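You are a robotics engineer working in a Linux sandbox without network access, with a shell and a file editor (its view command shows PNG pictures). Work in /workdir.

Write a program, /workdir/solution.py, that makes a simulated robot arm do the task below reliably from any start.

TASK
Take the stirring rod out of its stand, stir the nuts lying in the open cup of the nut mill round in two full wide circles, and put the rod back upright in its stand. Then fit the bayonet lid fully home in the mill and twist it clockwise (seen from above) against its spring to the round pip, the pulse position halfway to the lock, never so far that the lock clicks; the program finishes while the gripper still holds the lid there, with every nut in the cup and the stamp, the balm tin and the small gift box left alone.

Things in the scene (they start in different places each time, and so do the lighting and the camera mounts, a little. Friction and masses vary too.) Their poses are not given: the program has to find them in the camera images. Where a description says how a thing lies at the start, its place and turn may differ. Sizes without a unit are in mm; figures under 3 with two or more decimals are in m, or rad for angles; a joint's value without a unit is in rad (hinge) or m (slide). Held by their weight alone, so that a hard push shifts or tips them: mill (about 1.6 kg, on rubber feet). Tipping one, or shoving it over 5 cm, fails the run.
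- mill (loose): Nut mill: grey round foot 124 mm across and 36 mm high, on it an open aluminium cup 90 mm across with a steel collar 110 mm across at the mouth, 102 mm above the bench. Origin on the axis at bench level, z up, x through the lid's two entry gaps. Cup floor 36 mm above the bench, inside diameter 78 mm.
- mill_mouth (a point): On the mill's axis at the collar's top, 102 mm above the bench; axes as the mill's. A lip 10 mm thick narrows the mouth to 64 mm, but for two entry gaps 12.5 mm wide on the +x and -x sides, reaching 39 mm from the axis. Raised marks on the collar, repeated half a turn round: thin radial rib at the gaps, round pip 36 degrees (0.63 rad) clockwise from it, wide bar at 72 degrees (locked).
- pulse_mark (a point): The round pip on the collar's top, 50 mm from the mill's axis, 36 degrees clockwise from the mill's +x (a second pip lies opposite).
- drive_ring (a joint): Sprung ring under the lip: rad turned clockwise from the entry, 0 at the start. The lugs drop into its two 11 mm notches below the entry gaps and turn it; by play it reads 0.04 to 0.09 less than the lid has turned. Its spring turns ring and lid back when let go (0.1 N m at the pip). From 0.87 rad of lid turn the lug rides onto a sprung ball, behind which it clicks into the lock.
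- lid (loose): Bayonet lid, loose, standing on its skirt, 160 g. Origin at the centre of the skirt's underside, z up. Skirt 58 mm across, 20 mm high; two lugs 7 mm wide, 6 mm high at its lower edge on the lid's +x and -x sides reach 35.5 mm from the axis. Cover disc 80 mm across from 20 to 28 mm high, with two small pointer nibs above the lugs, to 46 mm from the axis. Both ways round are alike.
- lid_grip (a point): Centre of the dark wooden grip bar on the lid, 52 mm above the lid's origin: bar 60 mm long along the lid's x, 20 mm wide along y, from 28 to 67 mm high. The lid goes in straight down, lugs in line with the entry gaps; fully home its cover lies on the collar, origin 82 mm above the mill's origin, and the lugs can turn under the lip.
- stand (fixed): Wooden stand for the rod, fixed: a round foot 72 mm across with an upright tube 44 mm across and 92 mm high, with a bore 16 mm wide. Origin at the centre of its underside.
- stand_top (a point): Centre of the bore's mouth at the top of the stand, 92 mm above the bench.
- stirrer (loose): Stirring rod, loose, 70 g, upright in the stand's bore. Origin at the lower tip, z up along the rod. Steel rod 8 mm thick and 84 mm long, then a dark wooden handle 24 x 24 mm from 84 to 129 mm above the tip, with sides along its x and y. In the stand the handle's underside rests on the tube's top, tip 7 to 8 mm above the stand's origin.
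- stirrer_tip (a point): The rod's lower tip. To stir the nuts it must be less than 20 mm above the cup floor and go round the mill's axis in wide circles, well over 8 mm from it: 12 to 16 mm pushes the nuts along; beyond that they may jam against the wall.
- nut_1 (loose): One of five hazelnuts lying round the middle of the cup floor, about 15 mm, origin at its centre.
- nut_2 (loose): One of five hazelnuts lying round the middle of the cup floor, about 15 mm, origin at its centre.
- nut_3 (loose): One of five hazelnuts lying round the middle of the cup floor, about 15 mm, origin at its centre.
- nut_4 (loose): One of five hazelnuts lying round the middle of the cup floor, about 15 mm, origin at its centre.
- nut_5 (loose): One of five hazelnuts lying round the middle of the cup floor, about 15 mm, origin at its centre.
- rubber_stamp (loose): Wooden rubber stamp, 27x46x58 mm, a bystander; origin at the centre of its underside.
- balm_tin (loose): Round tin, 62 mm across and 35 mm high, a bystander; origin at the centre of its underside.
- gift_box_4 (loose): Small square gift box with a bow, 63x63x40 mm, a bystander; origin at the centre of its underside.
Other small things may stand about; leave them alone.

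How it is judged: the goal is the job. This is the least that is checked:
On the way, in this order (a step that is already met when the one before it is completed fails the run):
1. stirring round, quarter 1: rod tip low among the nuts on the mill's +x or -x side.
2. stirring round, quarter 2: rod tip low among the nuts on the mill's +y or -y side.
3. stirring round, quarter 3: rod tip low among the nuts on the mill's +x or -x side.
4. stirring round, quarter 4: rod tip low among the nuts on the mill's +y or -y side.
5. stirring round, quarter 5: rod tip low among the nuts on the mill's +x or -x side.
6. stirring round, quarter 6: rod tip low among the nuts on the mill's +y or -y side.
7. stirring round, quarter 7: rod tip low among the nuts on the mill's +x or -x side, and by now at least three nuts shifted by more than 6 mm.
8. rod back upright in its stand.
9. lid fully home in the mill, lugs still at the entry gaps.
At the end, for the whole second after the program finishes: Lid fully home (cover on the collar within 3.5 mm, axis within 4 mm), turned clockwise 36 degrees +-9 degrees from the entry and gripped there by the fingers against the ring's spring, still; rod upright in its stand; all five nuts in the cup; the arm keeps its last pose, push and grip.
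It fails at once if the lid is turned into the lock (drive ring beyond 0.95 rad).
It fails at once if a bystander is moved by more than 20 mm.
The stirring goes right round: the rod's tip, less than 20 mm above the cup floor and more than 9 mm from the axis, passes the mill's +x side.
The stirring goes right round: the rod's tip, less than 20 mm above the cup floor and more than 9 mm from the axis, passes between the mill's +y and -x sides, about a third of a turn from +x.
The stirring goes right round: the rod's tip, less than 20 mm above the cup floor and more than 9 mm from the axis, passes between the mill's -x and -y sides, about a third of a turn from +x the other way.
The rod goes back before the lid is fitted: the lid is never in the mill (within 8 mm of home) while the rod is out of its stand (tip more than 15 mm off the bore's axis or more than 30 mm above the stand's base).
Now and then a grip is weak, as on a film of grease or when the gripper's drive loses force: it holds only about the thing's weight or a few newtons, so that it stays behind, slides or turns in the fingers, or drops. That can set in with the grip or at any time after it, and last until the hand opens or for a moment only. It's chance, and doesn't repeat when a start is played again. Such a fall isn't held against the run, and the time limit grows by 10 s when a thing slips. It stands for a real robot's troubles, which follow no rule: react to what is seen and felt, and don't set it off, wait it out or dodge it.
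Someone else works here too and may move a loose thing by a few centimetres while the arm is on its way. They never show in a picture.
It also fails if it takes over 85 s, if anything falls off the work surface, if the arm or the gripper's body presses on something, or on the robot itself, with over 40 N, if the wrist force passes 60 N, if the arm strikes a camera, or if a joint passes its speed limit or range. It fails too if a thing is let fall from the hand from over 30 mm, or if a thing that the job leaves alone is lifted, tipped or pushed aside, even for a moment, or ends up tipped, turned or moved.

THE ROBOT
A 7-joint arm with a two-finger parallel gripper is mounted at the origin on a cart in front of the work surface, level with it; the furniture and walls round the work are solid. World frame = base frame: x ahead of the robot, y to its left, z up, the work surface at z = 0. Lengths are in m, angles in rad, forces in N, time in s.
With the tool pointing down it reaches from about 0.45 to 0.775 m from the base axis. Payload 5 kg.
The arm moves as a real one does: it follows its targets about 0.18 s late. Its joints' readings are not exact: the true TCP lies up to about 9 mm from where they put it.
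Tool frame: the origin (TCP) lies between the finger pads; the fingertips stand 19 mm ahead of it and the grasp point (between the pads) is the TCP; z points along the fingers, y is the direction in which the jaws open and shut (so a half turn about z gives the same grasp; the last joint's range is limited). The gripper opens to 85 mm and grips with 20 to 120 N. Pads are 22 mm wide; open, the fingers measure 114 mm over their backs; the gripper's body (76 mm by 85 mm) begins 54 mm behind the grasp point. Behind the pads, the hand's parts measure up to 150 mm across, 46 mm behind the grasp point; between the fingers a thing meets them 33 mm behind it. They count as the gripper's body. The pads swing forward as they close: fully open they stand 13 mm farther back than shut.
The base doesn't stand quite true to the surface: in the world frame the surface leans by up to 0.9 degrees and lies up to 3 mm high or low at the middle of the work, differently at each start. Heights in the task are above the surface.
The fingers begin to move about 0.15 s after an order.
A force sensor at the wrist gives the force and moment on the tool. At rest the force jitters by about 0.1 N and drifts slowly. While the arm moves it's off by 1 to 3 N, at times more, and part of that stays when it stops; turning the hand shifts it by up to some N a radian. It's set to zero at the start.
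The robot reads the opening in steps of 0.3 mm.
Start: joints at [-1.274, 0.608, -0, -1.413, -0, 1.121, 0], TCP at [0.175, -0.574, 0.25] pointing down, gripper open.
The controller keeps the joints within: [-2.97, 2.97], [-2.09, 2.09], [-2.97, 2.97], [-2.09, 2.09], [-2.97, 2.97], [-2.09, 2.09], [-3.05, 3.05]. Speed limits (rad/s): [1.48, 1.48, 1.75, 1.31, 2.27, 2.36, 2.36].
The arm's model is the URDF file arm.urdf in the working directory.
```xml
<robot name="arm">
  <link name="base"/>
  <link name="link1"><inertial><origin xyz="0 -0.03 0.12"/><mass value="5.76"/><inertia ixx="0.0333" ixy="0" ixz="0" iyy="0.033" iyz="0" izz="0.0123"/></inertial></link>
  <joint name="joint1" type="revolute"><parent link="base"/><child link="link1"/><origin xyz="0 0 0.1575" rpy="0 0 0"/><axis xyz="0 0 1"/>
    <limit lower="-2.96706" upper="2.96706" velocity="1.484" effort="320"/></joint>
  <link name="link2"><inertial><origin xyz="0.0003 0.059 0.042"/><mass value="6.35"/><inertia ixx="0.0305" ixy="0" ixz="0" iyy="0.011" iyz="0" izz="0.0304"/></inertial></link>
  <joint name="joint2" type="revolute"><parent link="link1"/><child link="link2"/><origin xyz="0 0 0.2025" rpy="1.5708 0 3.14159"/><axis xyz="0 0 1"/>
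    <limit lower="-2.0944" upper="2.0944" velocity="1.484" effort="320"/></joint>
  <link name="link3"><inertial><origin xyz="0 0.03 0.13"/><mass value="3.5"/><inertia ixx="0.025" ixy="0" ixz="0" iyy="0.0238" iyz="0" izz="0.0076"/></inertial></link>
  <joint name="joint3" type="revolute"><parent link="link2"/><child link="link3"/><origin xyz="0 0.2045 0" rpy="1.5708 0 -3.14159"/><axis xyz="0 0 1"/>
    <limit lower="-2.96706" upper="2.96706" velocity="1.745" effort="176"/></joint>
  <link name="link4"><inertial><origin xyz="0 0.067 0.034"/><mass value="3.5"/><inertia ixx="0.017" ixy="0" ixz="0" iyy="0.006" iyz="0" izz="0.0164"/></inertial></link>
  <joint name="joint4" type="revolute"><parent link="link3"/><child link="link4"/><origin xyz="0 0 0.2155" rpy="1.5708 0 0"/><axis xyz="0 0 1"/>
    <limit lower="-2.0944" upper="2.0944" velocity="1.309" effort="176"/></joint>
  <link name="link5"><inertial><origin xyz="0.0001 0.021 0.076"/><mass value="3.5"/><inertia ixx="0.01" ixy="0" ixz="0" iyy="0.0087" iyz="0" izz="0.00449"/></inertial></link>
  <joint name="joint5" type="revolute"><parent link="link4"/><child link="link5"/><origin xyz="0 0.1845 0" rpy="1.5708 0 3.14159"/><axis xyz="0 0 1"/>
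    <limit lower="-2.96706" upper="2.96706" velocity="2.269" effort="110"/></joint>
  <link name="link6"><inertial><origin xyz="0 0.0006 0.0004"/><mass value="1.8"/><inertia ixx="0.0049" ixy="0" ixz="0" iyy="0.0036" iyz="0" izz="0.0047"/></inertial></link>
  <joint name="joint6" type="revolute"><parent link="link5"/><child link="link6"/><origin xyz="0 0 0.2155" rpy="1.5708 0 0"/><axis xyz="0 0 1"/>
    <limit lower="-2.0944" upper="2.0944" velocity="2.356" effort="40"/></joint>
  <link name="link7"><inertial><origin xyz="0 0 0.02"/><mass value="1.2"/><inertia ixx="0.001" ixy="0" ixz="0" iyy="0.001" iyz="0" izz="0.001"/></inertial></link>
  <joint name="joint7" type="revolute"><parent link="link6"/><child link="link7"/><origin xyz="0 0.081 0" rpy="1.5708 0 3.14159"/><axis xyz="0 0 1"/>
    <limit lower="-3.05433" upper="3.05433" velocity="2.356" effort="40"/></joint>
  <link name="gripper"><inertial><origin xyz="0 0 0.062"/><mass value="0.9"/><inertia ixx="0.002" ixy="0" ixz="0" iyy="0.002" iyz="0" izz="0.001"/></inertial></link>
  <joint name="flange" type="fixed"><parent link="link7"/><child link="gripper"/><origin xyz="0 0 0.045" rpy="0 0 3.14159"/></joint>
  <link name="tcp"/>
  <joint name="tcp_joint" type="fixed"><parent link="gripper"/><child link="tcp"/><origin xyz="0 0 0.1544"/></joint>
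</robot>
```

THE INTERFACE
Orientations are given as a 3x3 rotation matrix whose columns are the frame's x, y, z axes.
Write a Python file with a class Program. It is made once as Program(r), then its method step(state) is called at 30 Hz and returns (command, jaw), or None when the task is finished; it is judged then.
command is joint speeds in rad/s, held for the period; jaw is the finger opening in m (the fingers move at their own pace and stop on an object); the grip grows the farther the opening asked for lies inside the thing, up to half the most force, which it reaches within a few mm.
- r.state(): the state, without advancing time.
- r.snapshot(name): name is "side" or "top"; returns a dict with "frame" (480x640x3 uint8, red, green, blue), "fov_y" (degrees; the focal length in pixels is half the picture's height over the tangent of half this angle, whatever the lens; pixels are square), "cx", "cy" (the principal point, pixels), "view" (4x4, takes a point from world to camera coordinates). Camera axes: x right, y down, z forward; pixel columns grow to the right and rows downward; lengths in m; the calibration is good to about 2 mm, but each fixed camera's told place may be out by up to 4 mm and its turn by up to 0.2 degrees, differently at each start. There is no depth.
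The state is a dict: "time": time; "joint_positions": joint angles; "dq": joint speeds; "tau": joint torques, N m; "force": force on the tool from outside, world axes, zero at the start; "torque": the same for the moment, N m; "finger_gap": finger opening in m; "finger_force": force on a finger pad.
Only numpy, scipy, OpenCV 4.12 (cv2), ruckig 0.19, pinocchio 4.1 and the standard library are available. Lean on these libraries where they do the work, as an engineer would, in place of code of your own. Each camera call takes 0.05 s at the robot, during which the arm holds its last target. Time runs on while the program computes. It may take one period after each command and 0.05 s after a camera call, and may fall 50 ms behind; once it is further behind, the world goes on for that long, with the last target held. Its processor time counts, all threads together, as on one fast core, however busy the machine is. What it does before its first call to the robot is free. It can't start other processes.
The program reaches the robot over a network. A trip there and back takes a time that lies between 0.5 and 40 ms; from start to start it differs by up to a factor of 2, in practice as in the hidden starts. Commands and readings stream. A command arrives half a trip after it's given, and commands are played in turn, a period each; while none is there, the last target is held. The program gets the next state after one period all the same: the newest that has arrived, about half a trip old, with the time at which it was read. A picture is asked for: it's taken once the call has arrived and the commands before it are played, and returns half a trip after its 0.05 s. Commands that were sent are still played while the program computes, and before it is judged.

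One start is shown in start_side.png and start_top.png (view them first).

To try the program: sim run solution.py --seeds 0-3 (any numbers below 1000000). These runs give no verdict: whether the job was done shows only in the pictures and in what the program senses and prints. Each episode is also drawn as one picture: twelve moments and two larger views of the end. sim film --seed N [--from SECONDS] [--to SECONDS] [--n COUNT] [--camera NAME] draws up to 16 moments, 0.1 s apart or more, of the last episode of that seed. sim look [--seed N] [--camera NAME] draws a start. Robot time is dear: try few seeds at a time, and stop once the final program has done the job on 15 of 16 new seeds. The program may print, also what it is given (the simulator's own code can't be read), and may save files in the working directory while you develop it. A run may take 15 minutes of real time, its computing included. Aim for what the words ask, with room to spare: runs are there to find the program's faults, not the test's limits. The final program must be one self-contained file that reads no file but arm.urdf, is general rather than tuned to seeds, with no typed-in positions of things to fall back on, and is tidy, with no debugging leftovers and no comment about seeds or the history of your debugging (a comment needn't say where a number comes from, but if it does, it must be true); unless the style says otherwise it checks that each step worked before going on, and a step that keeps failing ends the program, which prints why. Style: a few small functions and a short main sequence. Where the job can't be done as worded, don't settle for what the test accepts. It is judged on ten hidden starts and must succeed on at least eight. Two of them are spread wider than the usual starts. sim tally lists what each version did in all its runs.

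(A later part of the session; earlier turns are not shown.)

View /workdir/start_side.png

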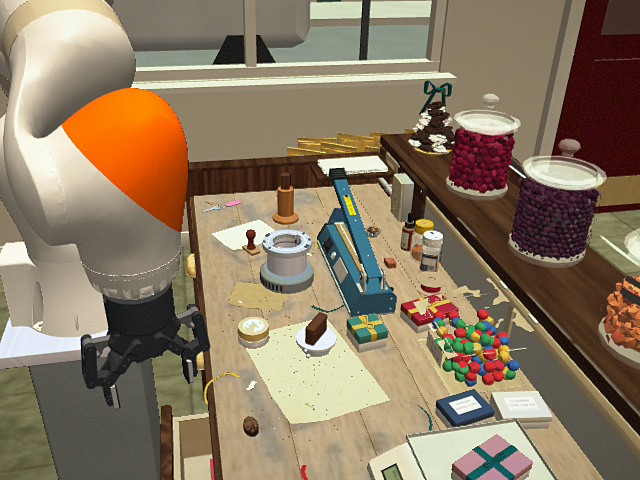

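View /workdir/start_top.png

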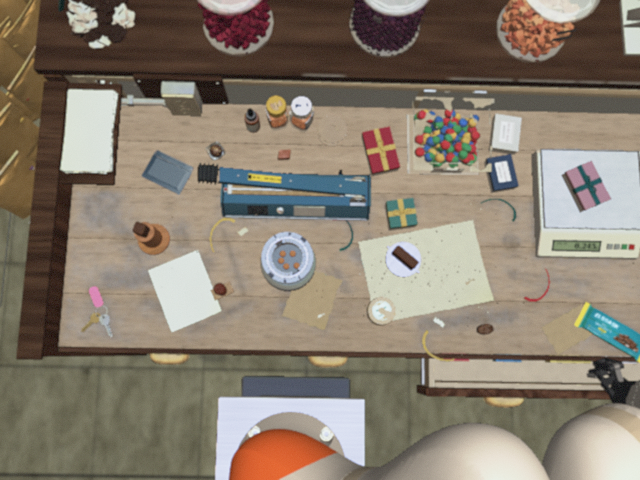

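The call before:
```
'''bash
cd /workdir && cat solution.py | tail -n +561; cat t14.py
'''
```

```text
        pin.framesForwardKinematics(self.model, self.data, q + self.error[:7])
        frame = self.data.oMf[self.tcp]
        return frame.translation + self.error[7:], frame.rotation.copy()

    def position(self, q=None):
        p, R = self.pose(q)
        return p + R @ self.point

    def jacobian(self, q, lever):
        J = pin.computeFrameJacobian(self.model, self.data, q + self.error[:7], self.tcp, pin.LOCAL_WORLD_ALIGNED)
        J[:3] -= pin.skew(lever) @ J[3:]
        return J

    def steer(self, point):
        self.point = np.array(point, float)
        self.p = self.position(self.q)

    def calibrate(self, point, directions, misses, sigma):
        """Kalman update: a point of the tool lies `misses` farther along `directions` than thought."""
        J = self.jacobian(self.state["joint_positions"], self.pose()[1] @ point)
        H = directions @ np.hstack([J[:3], np.eye(3)])
        gain = self.covariance @ H.T @ np.linalg.inv(H @ self.covariance @ H.T + sigma ** 2 * np.eye(len(H)))
        self.error += gain @ misses
        self.covariance -= gain @ H @ self.covariance
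        self.steer(self.point)

    def remember(self, place):
        """Keep the error as just felt at a place, for the next visit."""
        self.error_at[place] = self.error.copy()

    def recall(self, place):
        self.error = self.error_at.get(place, self.error).copy()
        self.steer(self.point)

    def watch_load(self):
        self.slipped |= self.firm(self.held) != self.was_firm
        self.was_firm = self.firm(self.held)
        if self.state["finger_gap"] < self.held - 0.006:
            self.held = None
            self.steer(np.zeros(3))
            raise Trouble("the load has left the fingers")

    def tick(self):
        """One period's command. At the joints' limits the tool's place comes before its direction."""
        if self.held:
            self.watch_load()
        q, goal, weights = self.q.copy(), tool_axes(self.yaw, self.pitch), np.array([1, 1, 1, 0.03, 0.03, 0.03])
        for _ in range(2):
            p, R = self.pose(q)
            lever = R @ self.point
            A = np.vstack([weights[:, None] * self.jacobian(q, lever), 0.01 * np.eye(7)[2], 1e-3 * np.eye(7)])
            b = np.r_[weights * np.r_[self.p - p - lever, pin.log3(goal @ R.T)], -0.01 * q[2], np.zeros(7)]
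            q += lsq_linear(A, b, (-JOINT_LIMIT - q, JOINT_LIMIT - q), method="bvls").x
        speeds = (q - self.q) / DT
        speeds /= max(1.0, np.max(np.abs(speeds) / (0.85 * SPEED_LIMIT)))
        self.q = self.q + speeds * DT
        return speeds, self.jaw

    def wait(self, seconds):
        for _ in range(round(seconds / DT)):
            yield self.tick()

    def settle(self, within=0.0003):
        for _ in range(30):
            if np.linalg.norm(self.position() - self.p) < within and np.abs(self.state["dq"]).max() < 35 * within:
                break
            yield self.tick()

    def move(self, *path, yaw=None, pitch=None, speed=0.55, within=0.001):
        """Run through the points in polar coordinates about the base, turning only after the first."""
        def polar(p, yaw, pitch):
            return np.array([np.hypot(p[0], p[1]), bearing(p), p[2], yaw - bearing(p), pitch])

        planner, goal, step = ruckig.Ruckig(5, DT), ruckig.InputParameter(5), ruckig.OutputParameter(5)
        goal.current_position = polar(self.p, self.yaw, self.pitch)
        goal.max_velocity = [min(speed, 0.25), 2 * speed, min(speed, 0.3), 1.7, 0.9]
        goal.max_acceleration, goal.max_jerk = [1.0, 2.0, 1.0, 5.0, 3.0], [8.0, 16.0, 8.0, 40.0, 20.0]
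        goal.synchronization = ruckig.Synchronization.Phase
        yaw, pitch = self.yaw if yaw is None else yaw, self.pitch if pitch is None else pitch
        for n, p in enumerate(path, 1):
            goal.target_position = polar(p, self.yaw, self.pitch) if n == 1 < len(path) else polar(p, yaw, pitch)
            while True:
                working = planner.update(goal, step) == ruckig.Result.Working
                step.pass_to_input(goal)
                radius, angle, z, twist, self.pitch = step.new_position
                self.p, self.yaw = np.array([radius * np.cos(angle), radius * np.sin(angle), z]), twist + angle
                yield self.tick()
                if not working or n < len(path) and np.linalg.norm(self.p - p) < 0.012:
                    break
        yield from self.settle(within)

    def travel(self, p, yaw):
        """Up, across and down to p with the tool pointing down, ending still enough for a picture."""
        if abs(self.pitch) > STEEP:
            above = np.append(self.p[:2], FREE_HEIGHT - 0.03)
            yield from self.move(above, above, pitch=0.0, within=0.03)
        far = np.linalg.norm((p - self.p)[:2]) > 0.1
        height = max(FREE_HEIGHT if far and not self.held else CARRY_HEIGHT, min(p[2], FREE_HEIGHT))
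        path = [np.append(self.p[:2], max(height, self.p[2]))]
        if far and height < FREE_HEIGHT:
            path += [np.append(CARRY_RADIUS * unit(end), height) for end in (self.p[:2], p[:2])
                     if np.linalg.norm(end) > CARRY_RADIUS + 0.04]
        yield from self.move(*path, np.append(p[:2], max(height, p[2])), p, yaw=yaw, pitch=0.0, within=0.0003)

    def tare(self):
        readings = []
        for _ in range(4):
            yield self.tick()
            readings.append(np.r_[self.state["force"], self.state["torque"]])
        self.zero = np.mean(readings, axis=0)

    def force(self):
        return self.state["force"] - self.zero[:3]

    def twist(self):
        """The moment about the vertical through the steered point."""
        lever = self.pose()[1] @ (self.point + FLANGE * UP)
        return (self.state["torque"] - self.zero[3:] - np.cross(lever, self.force()))[2]

    def give(self, press=0.0):
        """One period's step that gives way to the force, but for a push downward."""
        force = self.force() - press * UP
        force = np.sign(force) * np.maximum(np.abs(force) - 1.0, 0)
        return np.clip(force * [3.5e-4, 3.5e-4, 1e-4], -0.01, 0.01) * DT

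    def touch(self, direction, distance, speed=0.01, limit=2.5):
        """Creep on, giving way sideways. At a contact back off at once and return its place; else None."""
        yield from self.tare()
        ticks = max(1, round(distance / speed / DT))
        for n in range(ticks + 5):
            if -self.force() @ direction > limit or np.linalg.norm(self.force()) > 15:
                contact = self.position()
                self.p = contact - 0.001 * direction
                yield from self.wait(0.15)
                return contact
            give = self.give()
            self.p = self.p + give + direction * (distance / ticks * (n < ticks) - give @ direction)
            yield self.tick()
        return None

    def grip(self, width):
        """Close, slowly over the last millimetres, and let the arm follow the thing."""
        yield from self.tare()
        while self.jaw > width - 0.012:
            self.jaw -= DT * (0.03 if -0.002 < self.jaw - width < 0.009 else 0.08)
            self.p = self.p + self.give()
            yield self.tick()
        for n in range(40):
            if n > 4 and self.firm(width) and np.linalg.norm(self.force()) < 4:
                break
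            self.p = self.p + self.give()
            yield self.tick()
        if not self.firm(width):
            yield from self.release()
            raise Trouble("the fingers have no firm hold")
        self.held, self.was_firm, self.slipped = width, True, False

    def firm(self, width):
        return abs(self.state["finger_gap"] - width) < 0.003 and self.state["finger_force"] > 45

    def release(self, gap=0.05):
        self.jaw, self.held = gap, None
        self.steer(np.zeros(3))
        for _ in range(30):
            yield self.tick()
            if abs(self.state["finger_gap"] - gap) < 0.006:
                break


# ---------------------------------------------------------------- the job

class Program:
    def __init__(self, robot):
        model = pin.buildModelFromUrdf("arm.urdf")
        self.robot, self.arm = robot, Arm(model, robot.state())
        self.top_shift = np.zeros(3)
        self.lean = 0.0  # the tool's pitch at which the held thing is upright
        self.script = self.main()

    def step(self, state):
        self.arm.state = state
        try:
            return next(self.script, None)
        except (Trouble, Failure) as reason:
            self.say(f"stopping: {reason}")
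            return None

    def main(self):
        self.survey()
        yield from self.persist(self.stir_nuts, self.secure_rod)
        yield from self.persist(self.stow_rod)
        yield from self.persist(self.fit_lid, self.look_again)
        yield from self.persist(self.twist_lid, self.regrip_lid)
        self.say("done: holding the lid at the pulse mark")

    def persist(self, step, remedy=None):
        """Run a step until it works, applying the remedy before each new try."""
        for attempt in range(TRIES):
            try:
                if attempt and remedy:
                    yield from remedy()
                return (yield from step())
            except Trouble as trouble:
                reason = f"{step.__name__}: {trouble}"
                self.say(reason)
        raise Failure(f"{reason} (tried {TRIES} times)")

    def say(self, text):
        print(f"{self.arm.state['time']:5.1f} s  {text}")

    # ------------------------------------------------------------ looking

    def look(self, name):
        return View(self.robot.snapshot(name), self.top_shift if name == "top" else 0.0)

    def survey(self):
        top, side = self.look("top"), self.look("side")
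        self.top_shift = top_camera_shift(top, side)
        top.eye = top.eye + self.top_shift
        self.first_top = top
        self.mill = find_mill(top, side)
        self.stand = find_stand(top, side, self.mill.p[2])
        self.lid = find_lid(top, side, self.mill)
        self.rod = rod_in_stand(top, top, self.stand)
        self.clutter = find_clutter(top, side, self.stand, self.lid)

    def obstacles(self):
        mill = [arc(radius, z, UP, np.pi)[0] for radius, z in ((0.062, 0.025), (0.045, 0.06), (0.055, 0.09), (0.055, COLLAR))]
        return np.vstack([self.clutter, self.mill.p + np.vstack(mill)])

    def park(self):
        """Swing out of both cameras' way."""
        arm = self.arm
        angle = np.copysign(1.15, arm.p[1])
        yield from arm.travel(turn(angle) @ [0.45, 0, FREE_HEIGHT], arm.yaw + np.clip(angle - arm.yaw, -0.6, 0.6))

    def look_again(self):
        yield from self.park()
        top, side = self.look("top"), self.look("side")
        self.mill = find_mill(top, side)
        if not self.arm.held:
            self.lid = find_lid(top, side, self.mill)
        return top, side

    def sight_wrist(self, side):
        arm = self.arm
        p, R = arm.pose()
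        axes, upright = side.across(p), R @ tool_axes(0).T

        def pose_of(x):
            return p + x @ axes, upright

        x, _ = best_fit([side], wrist_outline, pose_of, grid(*[steps(0.012, 0.006)] * 2))
        x, quality = fit([side], wrist_outline, pose_of, x, (6, 3, 2))  # a wide search takes the stronger of two rims
        if quality < 0.5:
            raise Trouble("cannot see the wrist")
        depth = np.cross(*axes)  # the cameras' error varies over the bench, most of all in depth
        arm.covariance[7:, 7:] += 0.0008 ** 2 * np.eye(3) + 0.0015 ** 2 * np.outer(depth, depth)
        arm.calibrate(-FLANGE * UP, axes, x, 0.0007)

    def sight_rod(self, side):
        """Measure how the rod sits in the fingers and steer its tip."""
        arm = self.arm
        p, R = arm.pose()
        offset, length, lean = grip_of(arm.point, self.lean)

        def pose_of(x):
            return held_pose(p, R, x[0], length, x[1])

        x, quality = best_fit([side], shaft_outline, pose_of, grid(offset + steps(0.004, 0.004), [lean]))
        if quality < 0.7:
            x, quality = best_fit([side], shaft_outline, pose_of, grid(offset + steps(0.006, 0.006), lean + steps(0.7, 0.035)))
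        if quality < 0.5:  # lost against the background: the last measure stands
            return
        overhang = shaft_overhang(side, *pose_of(x))
        slid = overhang > 0.003 or abs(lean) > STEEP  # a hanging rod only slides outward
        self.adopt_grip([x[0], length + overhang * slid, x[1]], 0.03)

    def sight_lid(self, side, outline):
        """Measure how the lid sits in the fingers and steer its origin."""
        arm = self.arm
        p, R = arm.pose()

        def pose_of(x):
            return held_pose(p, R, *x)

        guess = grip_of(arm.point, self.lean)
        x, quality = best_fit([side], outline, pose_of, guess + grid(steps(0.006, 0.006), steps(0.006, 0.006), [0]))
        if quality < 0.65:
            wide = grid(steps(0.024, 0.008), np.arange(4) * 0.008, steps(0.6, 0.2))
            x, quality = best_fit([side], outline, pose_of, guess + wide)
        if quality < 0.45:
            raise Trouble("cannot see how the lid sits in the fingers")
        self.adopt_grip(x, 0.045)

    def adopt_grip(self, x, noise):
        """Steer the load's origin as measured; a lean within the measure's noise counts as none."""
        self.arm.steer(held_pose(np.zeros(3), np.eye(3), *x)[0])
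        self.arm.slipped, self.lean = False, x[2] * (abs(x[2]) > noise)

    def hover_over_mill(self):
        """Bring the load over the mill, following the mill if it has been moved. Returns a side picture."""
        for _ in range(TRIES):
            yield from self.arm.travel(self.mill.p + CARRY_HEIGHT * UP, self.mill.yaw)
            side = self.look("side")
            if not has_moved(self.mill, mill_outline, side):
                self.sight_wrist(side)
                return side
            self.say("the mill has been moved")
            yield from self.look_again()
        raise Failure("the mill keeps moving")

    # ------------------------------------------------------------ the rod

    def stir_nuts(self):
        arm = self.arm
        if not arm.held:
            yield from self.take_rod()
        arm.recall("mill")
        self.sight_rod((yield from self.hover_over_mill()))
        if not self.rod_secure():
            raise Trouble("the rod is loose in the fingers")
        lean = self.lean
        if "mill" not in arm.error_at:
            yield from self.feel_lip()
        yield from self.circle()
        yield from arm.move(np.append(arm.p[:2], self.mill.p[2] + CARRY_HEIGHT), within=0.0003)
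        self.sight_rod(self.look("side"))
        if abs(self.lean - lean) > 0.06:
            raise Trouble("the rod turned in the fingers while stirring")

    def rod_secure(self):
        arm = self.arm
        return arm.held and arm.firm(HANDLE) and arm.point[2] < ROD_GRIP + 0.02 and abs(self.lean) < STEEP

    def secure_rod(self):
        """Put a loose or lost rod back in its stand, for a fresh grip."""
        yield from self.arm.wait(0.2)
        if not self.rod_secure():
            yield from self.persist(self.stow_rod)

    def take_rod(self):
        arm = self.arm
        over = self.rod.p + (ROD_LENGTH + FINGERTIP) * UP
        yaw = plan_rod_grasp(self.obstacles(), self.rod).yaw
        if "stand" in arm.error_at:
            arm.recall("stand")
            yield from arm.travel(over + 0.008 * UP, yaw)
        else:
            yield from self.tap_rod(over, yaw)
        yield from arm.release()
        yield from arm.move(self.rod.p + ROD_GRIP * UP, speed=0.1)
        yield from arm.grip(HANDLE)
        self.lean = 0.0
        arm.steer([0, 0, ROD_GRIP])
        yield from arm.move(arm.p + (SHAFT + 0.01) * UP, speed=0.16, within=0.02)

    def tap_rod(self, over, yaw):
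        """Touch the handle's top with shut fingers, which settles the depth the side camera cannot see."""
        arm = self.arm
        arm.jaw = 0.0
        yield from arm.travel(over + 0.025 * UP, yaw)
        self.sight_wrist(self.look("side"))
        yield from arm.move(over + 0.012 * UP)
        contact = yield from arm.touch(-UP, 0.024, 0.009)
        if contact is None:
            raise Trouble("no handle felt on the stand")
        arm.calibrate(np.zeros(3), UP[None], [over[2] - contact[2]], 0.0007)
        arm.remember("stand")
        yield from arm.move(over + 0.003 * UP, within=0.003)

    def feel_lip(self):
        """Touch the lip on both sides with the rod, to find the mill's axis along the jaws."""
        arm, free = self.arm, MOUTH_RADIUS - ROD_RADIUS
        centre, sideways = self.mill.p + (COLLAR - 0.014) * UP, turn(self.mill.yaw)[:, 1]
        yield from arm.move(centre + 0.03 * UP, centre + (free - 0.008) * sideways, pitch=self.lean)
        first = yield from arm.touch(sideways, 0.018, limit=1.5)
        if first is None:
            raise Trouble("the lip was not felt")
        yield from arm.move(first - (2 * free - 0.002) * sideways)
        second = yield from arm.touch(-sideways, 0.008, limit=1.5)
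        if second is None or not arm.firm(HANDLE) or abs((first - second) @ sideways - 2 * free - 0.001) > 0.003:
            raise Trouble("the lip was not where expected")
        arm.calibrate(arm.point, sideways[None], [(centre - (first + second) / 2) @ sideways], 0.0003)
        arm.remember("mill")

    def circle(self):
        """Spiral down among the nuts and go round, easing off where they jam."""
        arm = self.arm
        angle, radius, height, stirred = self.mill.yaw - np.pi / 2, STIR_RADIUS, 0.020, 0.0

        def place(height):
            return self.mill.p + turn(angle) @ [radius, 0, CUP_FLOOR + height]

        if not arm.slipped:
            yield from arm.move(place(0.06), place(height), pitch=self.lean, speed=0.15)
        yield from arm.tare()
        for _ in range(round(12 / DT)):
            if arm.slipped:
                raise Trouble("the rod has slipped")
            force = arm.force()
            jammed = np.hypot(force[0], force[1]) > 3.5
            if force[2] > 3:  # on top of a nut
                height = arm.position()[2] - place(0)[2] + 0.001
            height = max(STIR_HEIGHT, height - 0.011 * DT)
            radius = np.clip(radius + DT * (-0.03 if jammed else 0.005), 0.012, STIR_RADIUS)
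            step = STIR_RATE * DT * (0.2 if jammed else 1)
            angle, stirred = angle + step, stirred + step * (height < 0.013)
            arm.p = place(height)
            yield arm.tick()
            if np.linalg.norm(force) > 35:
                break
            if stirred > 2 * np.pi * STIR_TURNS:
                return
        raise Trouble("the nuts jam")

    def stow_rod(self):
        """Get the rod into its stand from wherever it is."""
        arm = self.arm
        if not arm.held:
            top, side = yield from self.look_again()
            self.rod = rod_in_stand(top, self.first_top, self.stand)
            if self.rod:
                return
            yield from self.pick_up_rod(find_fallen_rod(top, side, self.first_top, self.mill, self.lid))
        yield from self.present_rod()
        yield from self.enter_bore()
        margin = 0.03 if arm.slipped else 0.007
        yield from arm.move(np.append(arm.p[:2], self.stand.p[2] + ROD_REST + margin), speed=0.1)
        contact = yield from arm.touch(-UP, margin + 0.006)
        self.rod = Thing(self.stand.p + ROD_REST * UP, arm.yaw)
        yield from arm.release()
        if contact is None:
            raise Trouble("the rod was not felt to land in the stand")

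    def present_rod(self):
        """Hold the rod over the stand and measure its tip; lay the hand over if the rod lies across it."""
        arm, above = self.arm, self.stand.p + (CARRY_HEIGHT - 0.01) * UP
        arm.recall("stand")
        yield from arm.travel(above + 0.07 * UP * (abs(self.lean) > STEEP), FACING)
        side = self.look("side")
        self.sight_wrist(side)
        self.sight_rod(side)
        if abs(self.lean) > STEEP:
            tip, high = arm.point, above + ROD_LENGTH * UP
            arm.steer(np.zeros(3))
            away_from_mill = bearing(high) - np.sign((high - self.mill.p)[1] * self.lean) * np.pi / 2
            yield from arm.move(high, yaw=away_from_mill, within=0.03)
            yield from arm.move(high, pitch=self.lean, within=0.03)
            arm.steer(tip)
            yield from arm.move(above - 0.015 * UP, within=0.01)
        else:
            grasp = plan_rod_grasp(self.obstacles(), Thing(self.stand.p + ROD_REST * UP, FACING))
            yield from arm.move(above, yaw=grasp.yaw, within=0.01)

    def enter_bore(self):
        """Lower the tip into the stand's mouth, trying places round it if it lands on the rim."""
        arm = self.arm
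        for x, y in 0.005 * np.array([(0, 0), (0, 1), (0, -1), (1, 0), (-1, 0), (0, 2), (0, -2)]):
            above = self.stand.p + turn(arm.yaw) @ [x, y, STAND_TOP + 0.004]
            yield from arm.move(np.append(arm.p[:2], above[2]), above, pitch=self.lean)
            if (yield from arm.touch(-UP, 0.009)) is None:
                return
            if arm.slipped:
                break
        raise Trouble("the rod does not find the bore")

    def pick_up_rod(self, rod):
        """Grip a fallen rod's handle from above and lift it clear."""
        arm, axis = self.arm, turn(rod.yaw, rod.tilt)[:, 2]
        grasp = rod.p + (ROD_GRIP + 0.004) * axis
        on_mill = grasp[2] > COLLAR / 2
        grasp[2] = max(grasp[2], self.mill.p[2] + COLLAR * on_mill + FINGERTIP + 0.002)
        yaw = nearest(rod.yaw, bearing(grasp), np.pi)
        knuckles = grasp + steps(0.06, 0.02)[:, None] * turn(yaw)[:, 1]
        for thing, room in ((self.mill, 0.065), (self.stand, 0.04)):
            if not on_mill and np.linalg.norm((knuckles - thing.p)[:, :2], axis=1).min() < room:
                raise Failure("the rod has fallen where the hand has no room to grip it")
        yield from arm.release()
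        yield from arm.travel(grasp + 0.1 * UP, yaw)
        self.sight_wrist(self.look("side"))
        yield from arm.move(grasp + 0.03 * UP, speed=0.1)
        contact = yield from arm.touch(-UP, 0.028)
        if contact is not None:
            if contact[2] > grasp[2] + 0.012:
                raise Trouble("the fingers cannot get round the fallen rod")
            yield from arm.move(contact + 0.004 * UP)  # the pads swing forward as they close
        yield from arm.grip(HANDLE)
        p, R = arm.pose()
        self.lean = np.arctan2(axis @ R[:, 0], -axis @ R[:, 2])
        arm.steer((rod.p - p) @ R * [1, 0, 1])
        out = arm.p + 0.005 * UP + on_mill * (0.02 + 0.07 * np.cos(rod.tilt)) * axis  # from under the lip
        yield from arm.move(out, np.append(out[:2], CARRY_HEIGHT + 0.06), speed=0.15, within=0.02)

    # ------------------------------------------------------------ the lid

    def fit_lid(self):
        arm = self.arm
        if not arm.held:
            yield from self.take_lid()
        arm.recall("mill")
        self.sight_lid((yield from self.hover_over_mill()), raised_lid_outline)
        if abs(self.lean) > STEEP:
            yield from self.set_lid_down()
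            raise Trouble("the lid turned in the fingers")
        yield from self.seat_lid()

    def take_lid(self):
        arm = self.arm
        grasp = plan_lid_grasp(self.obstacles(), self.lid)
        cramped = grasp is not None
        grasp = grasp or plain_lid_grasp(self.lid)
        above, near, _ = grasp.path()
        arm.jaw = grasp.opening
        yield from arm.travel(above if cramped else near, grasp.yaw)
        side = self.look("side")
        if has_moved(self.lid, lid_outline, side):
            raise Trouble("the lid has been moved")
        self.sight_wrist(side)
        if cramped:
            yield from arm.move(above, above, near, pitch=grasp.pitch, speed=0.2)
        over_bar = (self.lid.p[2] + BAR_TOP + FINGERTIP + 0.002 + 0.012 * cramped - grasp.p[2]) / grasp.back[2]
        yield from arm.move(grasp.p + over_bar * grasp.back)
        if (yield from arm.touch(-grasp.back, over_bar if cramped else 0.012)) is not None:
            yield from arm.move(near, above, speed=0.2)
            raise Trouble("the hand met something on its way to the lid")
        yield from arm.move(grasp.p, speed=0.08)
        yield from arm.grip(grasp.width)
        if cramped:
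            yield from self.draw_lid_out(grasp)
        self.lean = 0.0
        arm.steer([0, 0, LID_GRIP])

    def draw_lid_out(self, grasp):
        """Carry the lid just above the bench into the open, and grip it there across its bar."""
        arm, start = self.arm, self.arm.p
        shift = plan_way_out(self.obstacles(), self.lid, grasp)
        yield from arm.move(start + 0.006 * UP, within=0.002)
        yield from arm.move(start + shift + 0.006 * UP, speed=0.08)
        yield from arm.touch(-UP, 0.01)
        yield from arm.release(grasp.opening)
        self.lid = Thing(self.lid.p + shift, self.lid.yaw)
        plain = plain_lid_grasp(self.lid)
        over = plain.p + 0.042 * UP
        yield from arm.move(np.append(arm.p[:2], over[2]), over, yaw=plain.yaw, pitch=0.0)
        yield from arm.release(plain.opening)
        yield from arm.move(plain.p, speed=0.04)
        yield from arm.grip(BAR)

    def set_lid_down(self):
        """Put a crooked lid back where it stood; it comes down on its skirt's edge and settles when let go."""
        arm = self.arm
        yield from arm.travel(self.lid.p + (0.04 * abs(np.sin(self.lean)) + 0.01) * UP, plain_lid_grasp(self.lid).yaw)
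        yield from arm.touch(-UP, 0.03)
        yield from arm.release()

    def seat_lid(self):
        """Lower the lid with its lugs at the gaps, trying small shifts and turns if it catches."""
        arm, mill = self.arm, self.mill
        tries = [(0, 0, 0), (0, 1, 0), (0, -1, 0), (1, 0, 0), (-1, 0, 0), (0, 0, 1), (0, 0, -1), (0, 2, 0), (0, -2, 0)]
        height = COLLAR + 0.004
        for x, y, yaw in np.array(tries) * [0.002, 0.002, 0.06]:
            above = mill.p + turn(mill.yaw) @ [x, y, height]
            yield from arm.move(np.append(arm.p[:2], above[2]), above, yaw=mill.yaw + yaw, pitch=self.lean)
            contact = yield from arm.touch(-UP, height - LID_HOME + 0.004)
            if contact is None:
                yield from arm.release()
                raise Trouble("the lid was not felt to land")
            arm.p = contact + 0.0002 * UP
            yield from arm.settle()
            self.sight_lid(self.look("side"), lid_outline)
            if arm.p[2] - mill.p[2] < LID_HOME + 0.004 + 0.03 * abs(self.lean):
                return
            height = arm.p[2] - mill.p[2] + 0.002
        raise Trouble("the lid does not go home")

    def twist_lid(self):
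        arm = self.arm
        if not arm.firm(BAR) or arm.point[2] > LID_GRIP + 0.012 or self.lean:
            raise Trouble("the lid is slipping")
        yield from self.turn_lid(self.mill.yaw - PULSE)
        moments = []
        for _ in range(10):
            arm.p = arm.p + arm.give(press=4.0)
            yield arm.tick()
            moments.append(arm.twist())
        if not arm.firm(BAR):
            raise Trouble("the grip on the lid gave way")
        if np.mean(moments) < 0.04:
            raise Trouble("the ring's spring is not felt")

    def turn_lid(self, yaw):
        """Turn the seated lid about its axis, keeping it lightly pressed home."""
        arm, start = self.arm, self.arm.yaw
        for s in np.linspace(0, np.pi, 10 + round(50 * abs(yaw - start))):
            arm.yaw = start + (yaw - start) * (1 - np.cos(s)) / 2
            arm.p = arm.p + arm.give(press=4.0)
            yield arm.tick()
            if arm.twist() > 0.45 and yaw < start:
                raise Trouble("the lid binds")

    def regrip_lid(self):
        """Bring the seated lid back to the entry, let go and take a fresh grip."""
        arm = self.arm
        yield from self.turn_lid(self.mill.yaw)
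        yield from arm.release(0.036)
        yield from arm.move(self.mill.p + (LID_HOME + LID_GRIP) * UP, pitch=0.0, speed=0.05)
        yield from arm.grip(BAR)
        self.lean = 0.0
        arm.steer([0, 0, LID_GRIP])
from ov import *; from ld import *; import glob,time
np.set_printoptions(precision=3,suppress=True); T=[]
for f in sorted(glob.glob('data/s*.npz')):
    s=int(f[6:9]); top,side=View(load(s,'top'),0.),View(load(s,'side'),0.); top.eye=top.eye+top_camera_shift(top,side)
    m=find_mill(top,side); st=find_stand(top,side,m.p[2]); l=find_lid(top,side,m); r=rod_in_stand(top,top,st); t=time.process_time()
    P=Program.__new__(Program); P.mill=m; P.clutter=find_clutter(top,side,st,l); pts=P.obstacles(); t1=time.process_time()
    g=plan_rod_grasp(pts,r); g0=Grasp(g.p,nearest(r.yaw,FACING,np.pi/2),HANDLE,.05); gl=plan_lid_grasp(pts,l); a,b=g0.room(pts),room_to_lift(pts,l); o=''
    if gl: sh=plan_way_out(pts,l,gl); o=f'{gl.p-l.p} yaw {gl.yaw:.2f} w {gl.width} pitch {gl.pitch} room {gl.room(pts):.3f} shift {sh} then {room_to_lift(pts,Thing(l.p+sh,l.yaw)):.3f}'
    if min(a,b)<.025: print(s,len(pts),st.p[:2],f'rod {a:.3f}->{g.room(pts):.3f} dyaw {g.yaw-g0.yaw:.2f}',l.p[:2],f'lid {b:.3f}',o,f'{t1-t:.2f} {time.process_time()-t1:.2f}')
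    if s in(101,129,132,116,10,6):
        H=np.zeros((280,140),np.uint8); q=pts[np.argsort(pts[:,2])]; ij=np.clip(np.round((q[:,:2]-AREA_MIN)/.004).astype(int),0,[139,279]); H[ij[:,1],ij[:,0]]=q[:,2]/.23*255
        im=cv2.applyColorMap(H,cv2.COLORMAP_TURBO)
        for x in (st,l): cv2.circle(im,tuple(((x.p[:2]-AREA_MIN)/.004).astype(int)),10,(255,255,255),1)
        T.append(cv2.resize(np.ascontiguousarray(im.transpose(1,0,2)[::-1,::-1]),None,fx=2.2,fy=2.2,interpolation=0))
cv2.imwrite('z.png',np.vstack([np.hstack(T[:3]),np.hstack(T[3:])]))
```

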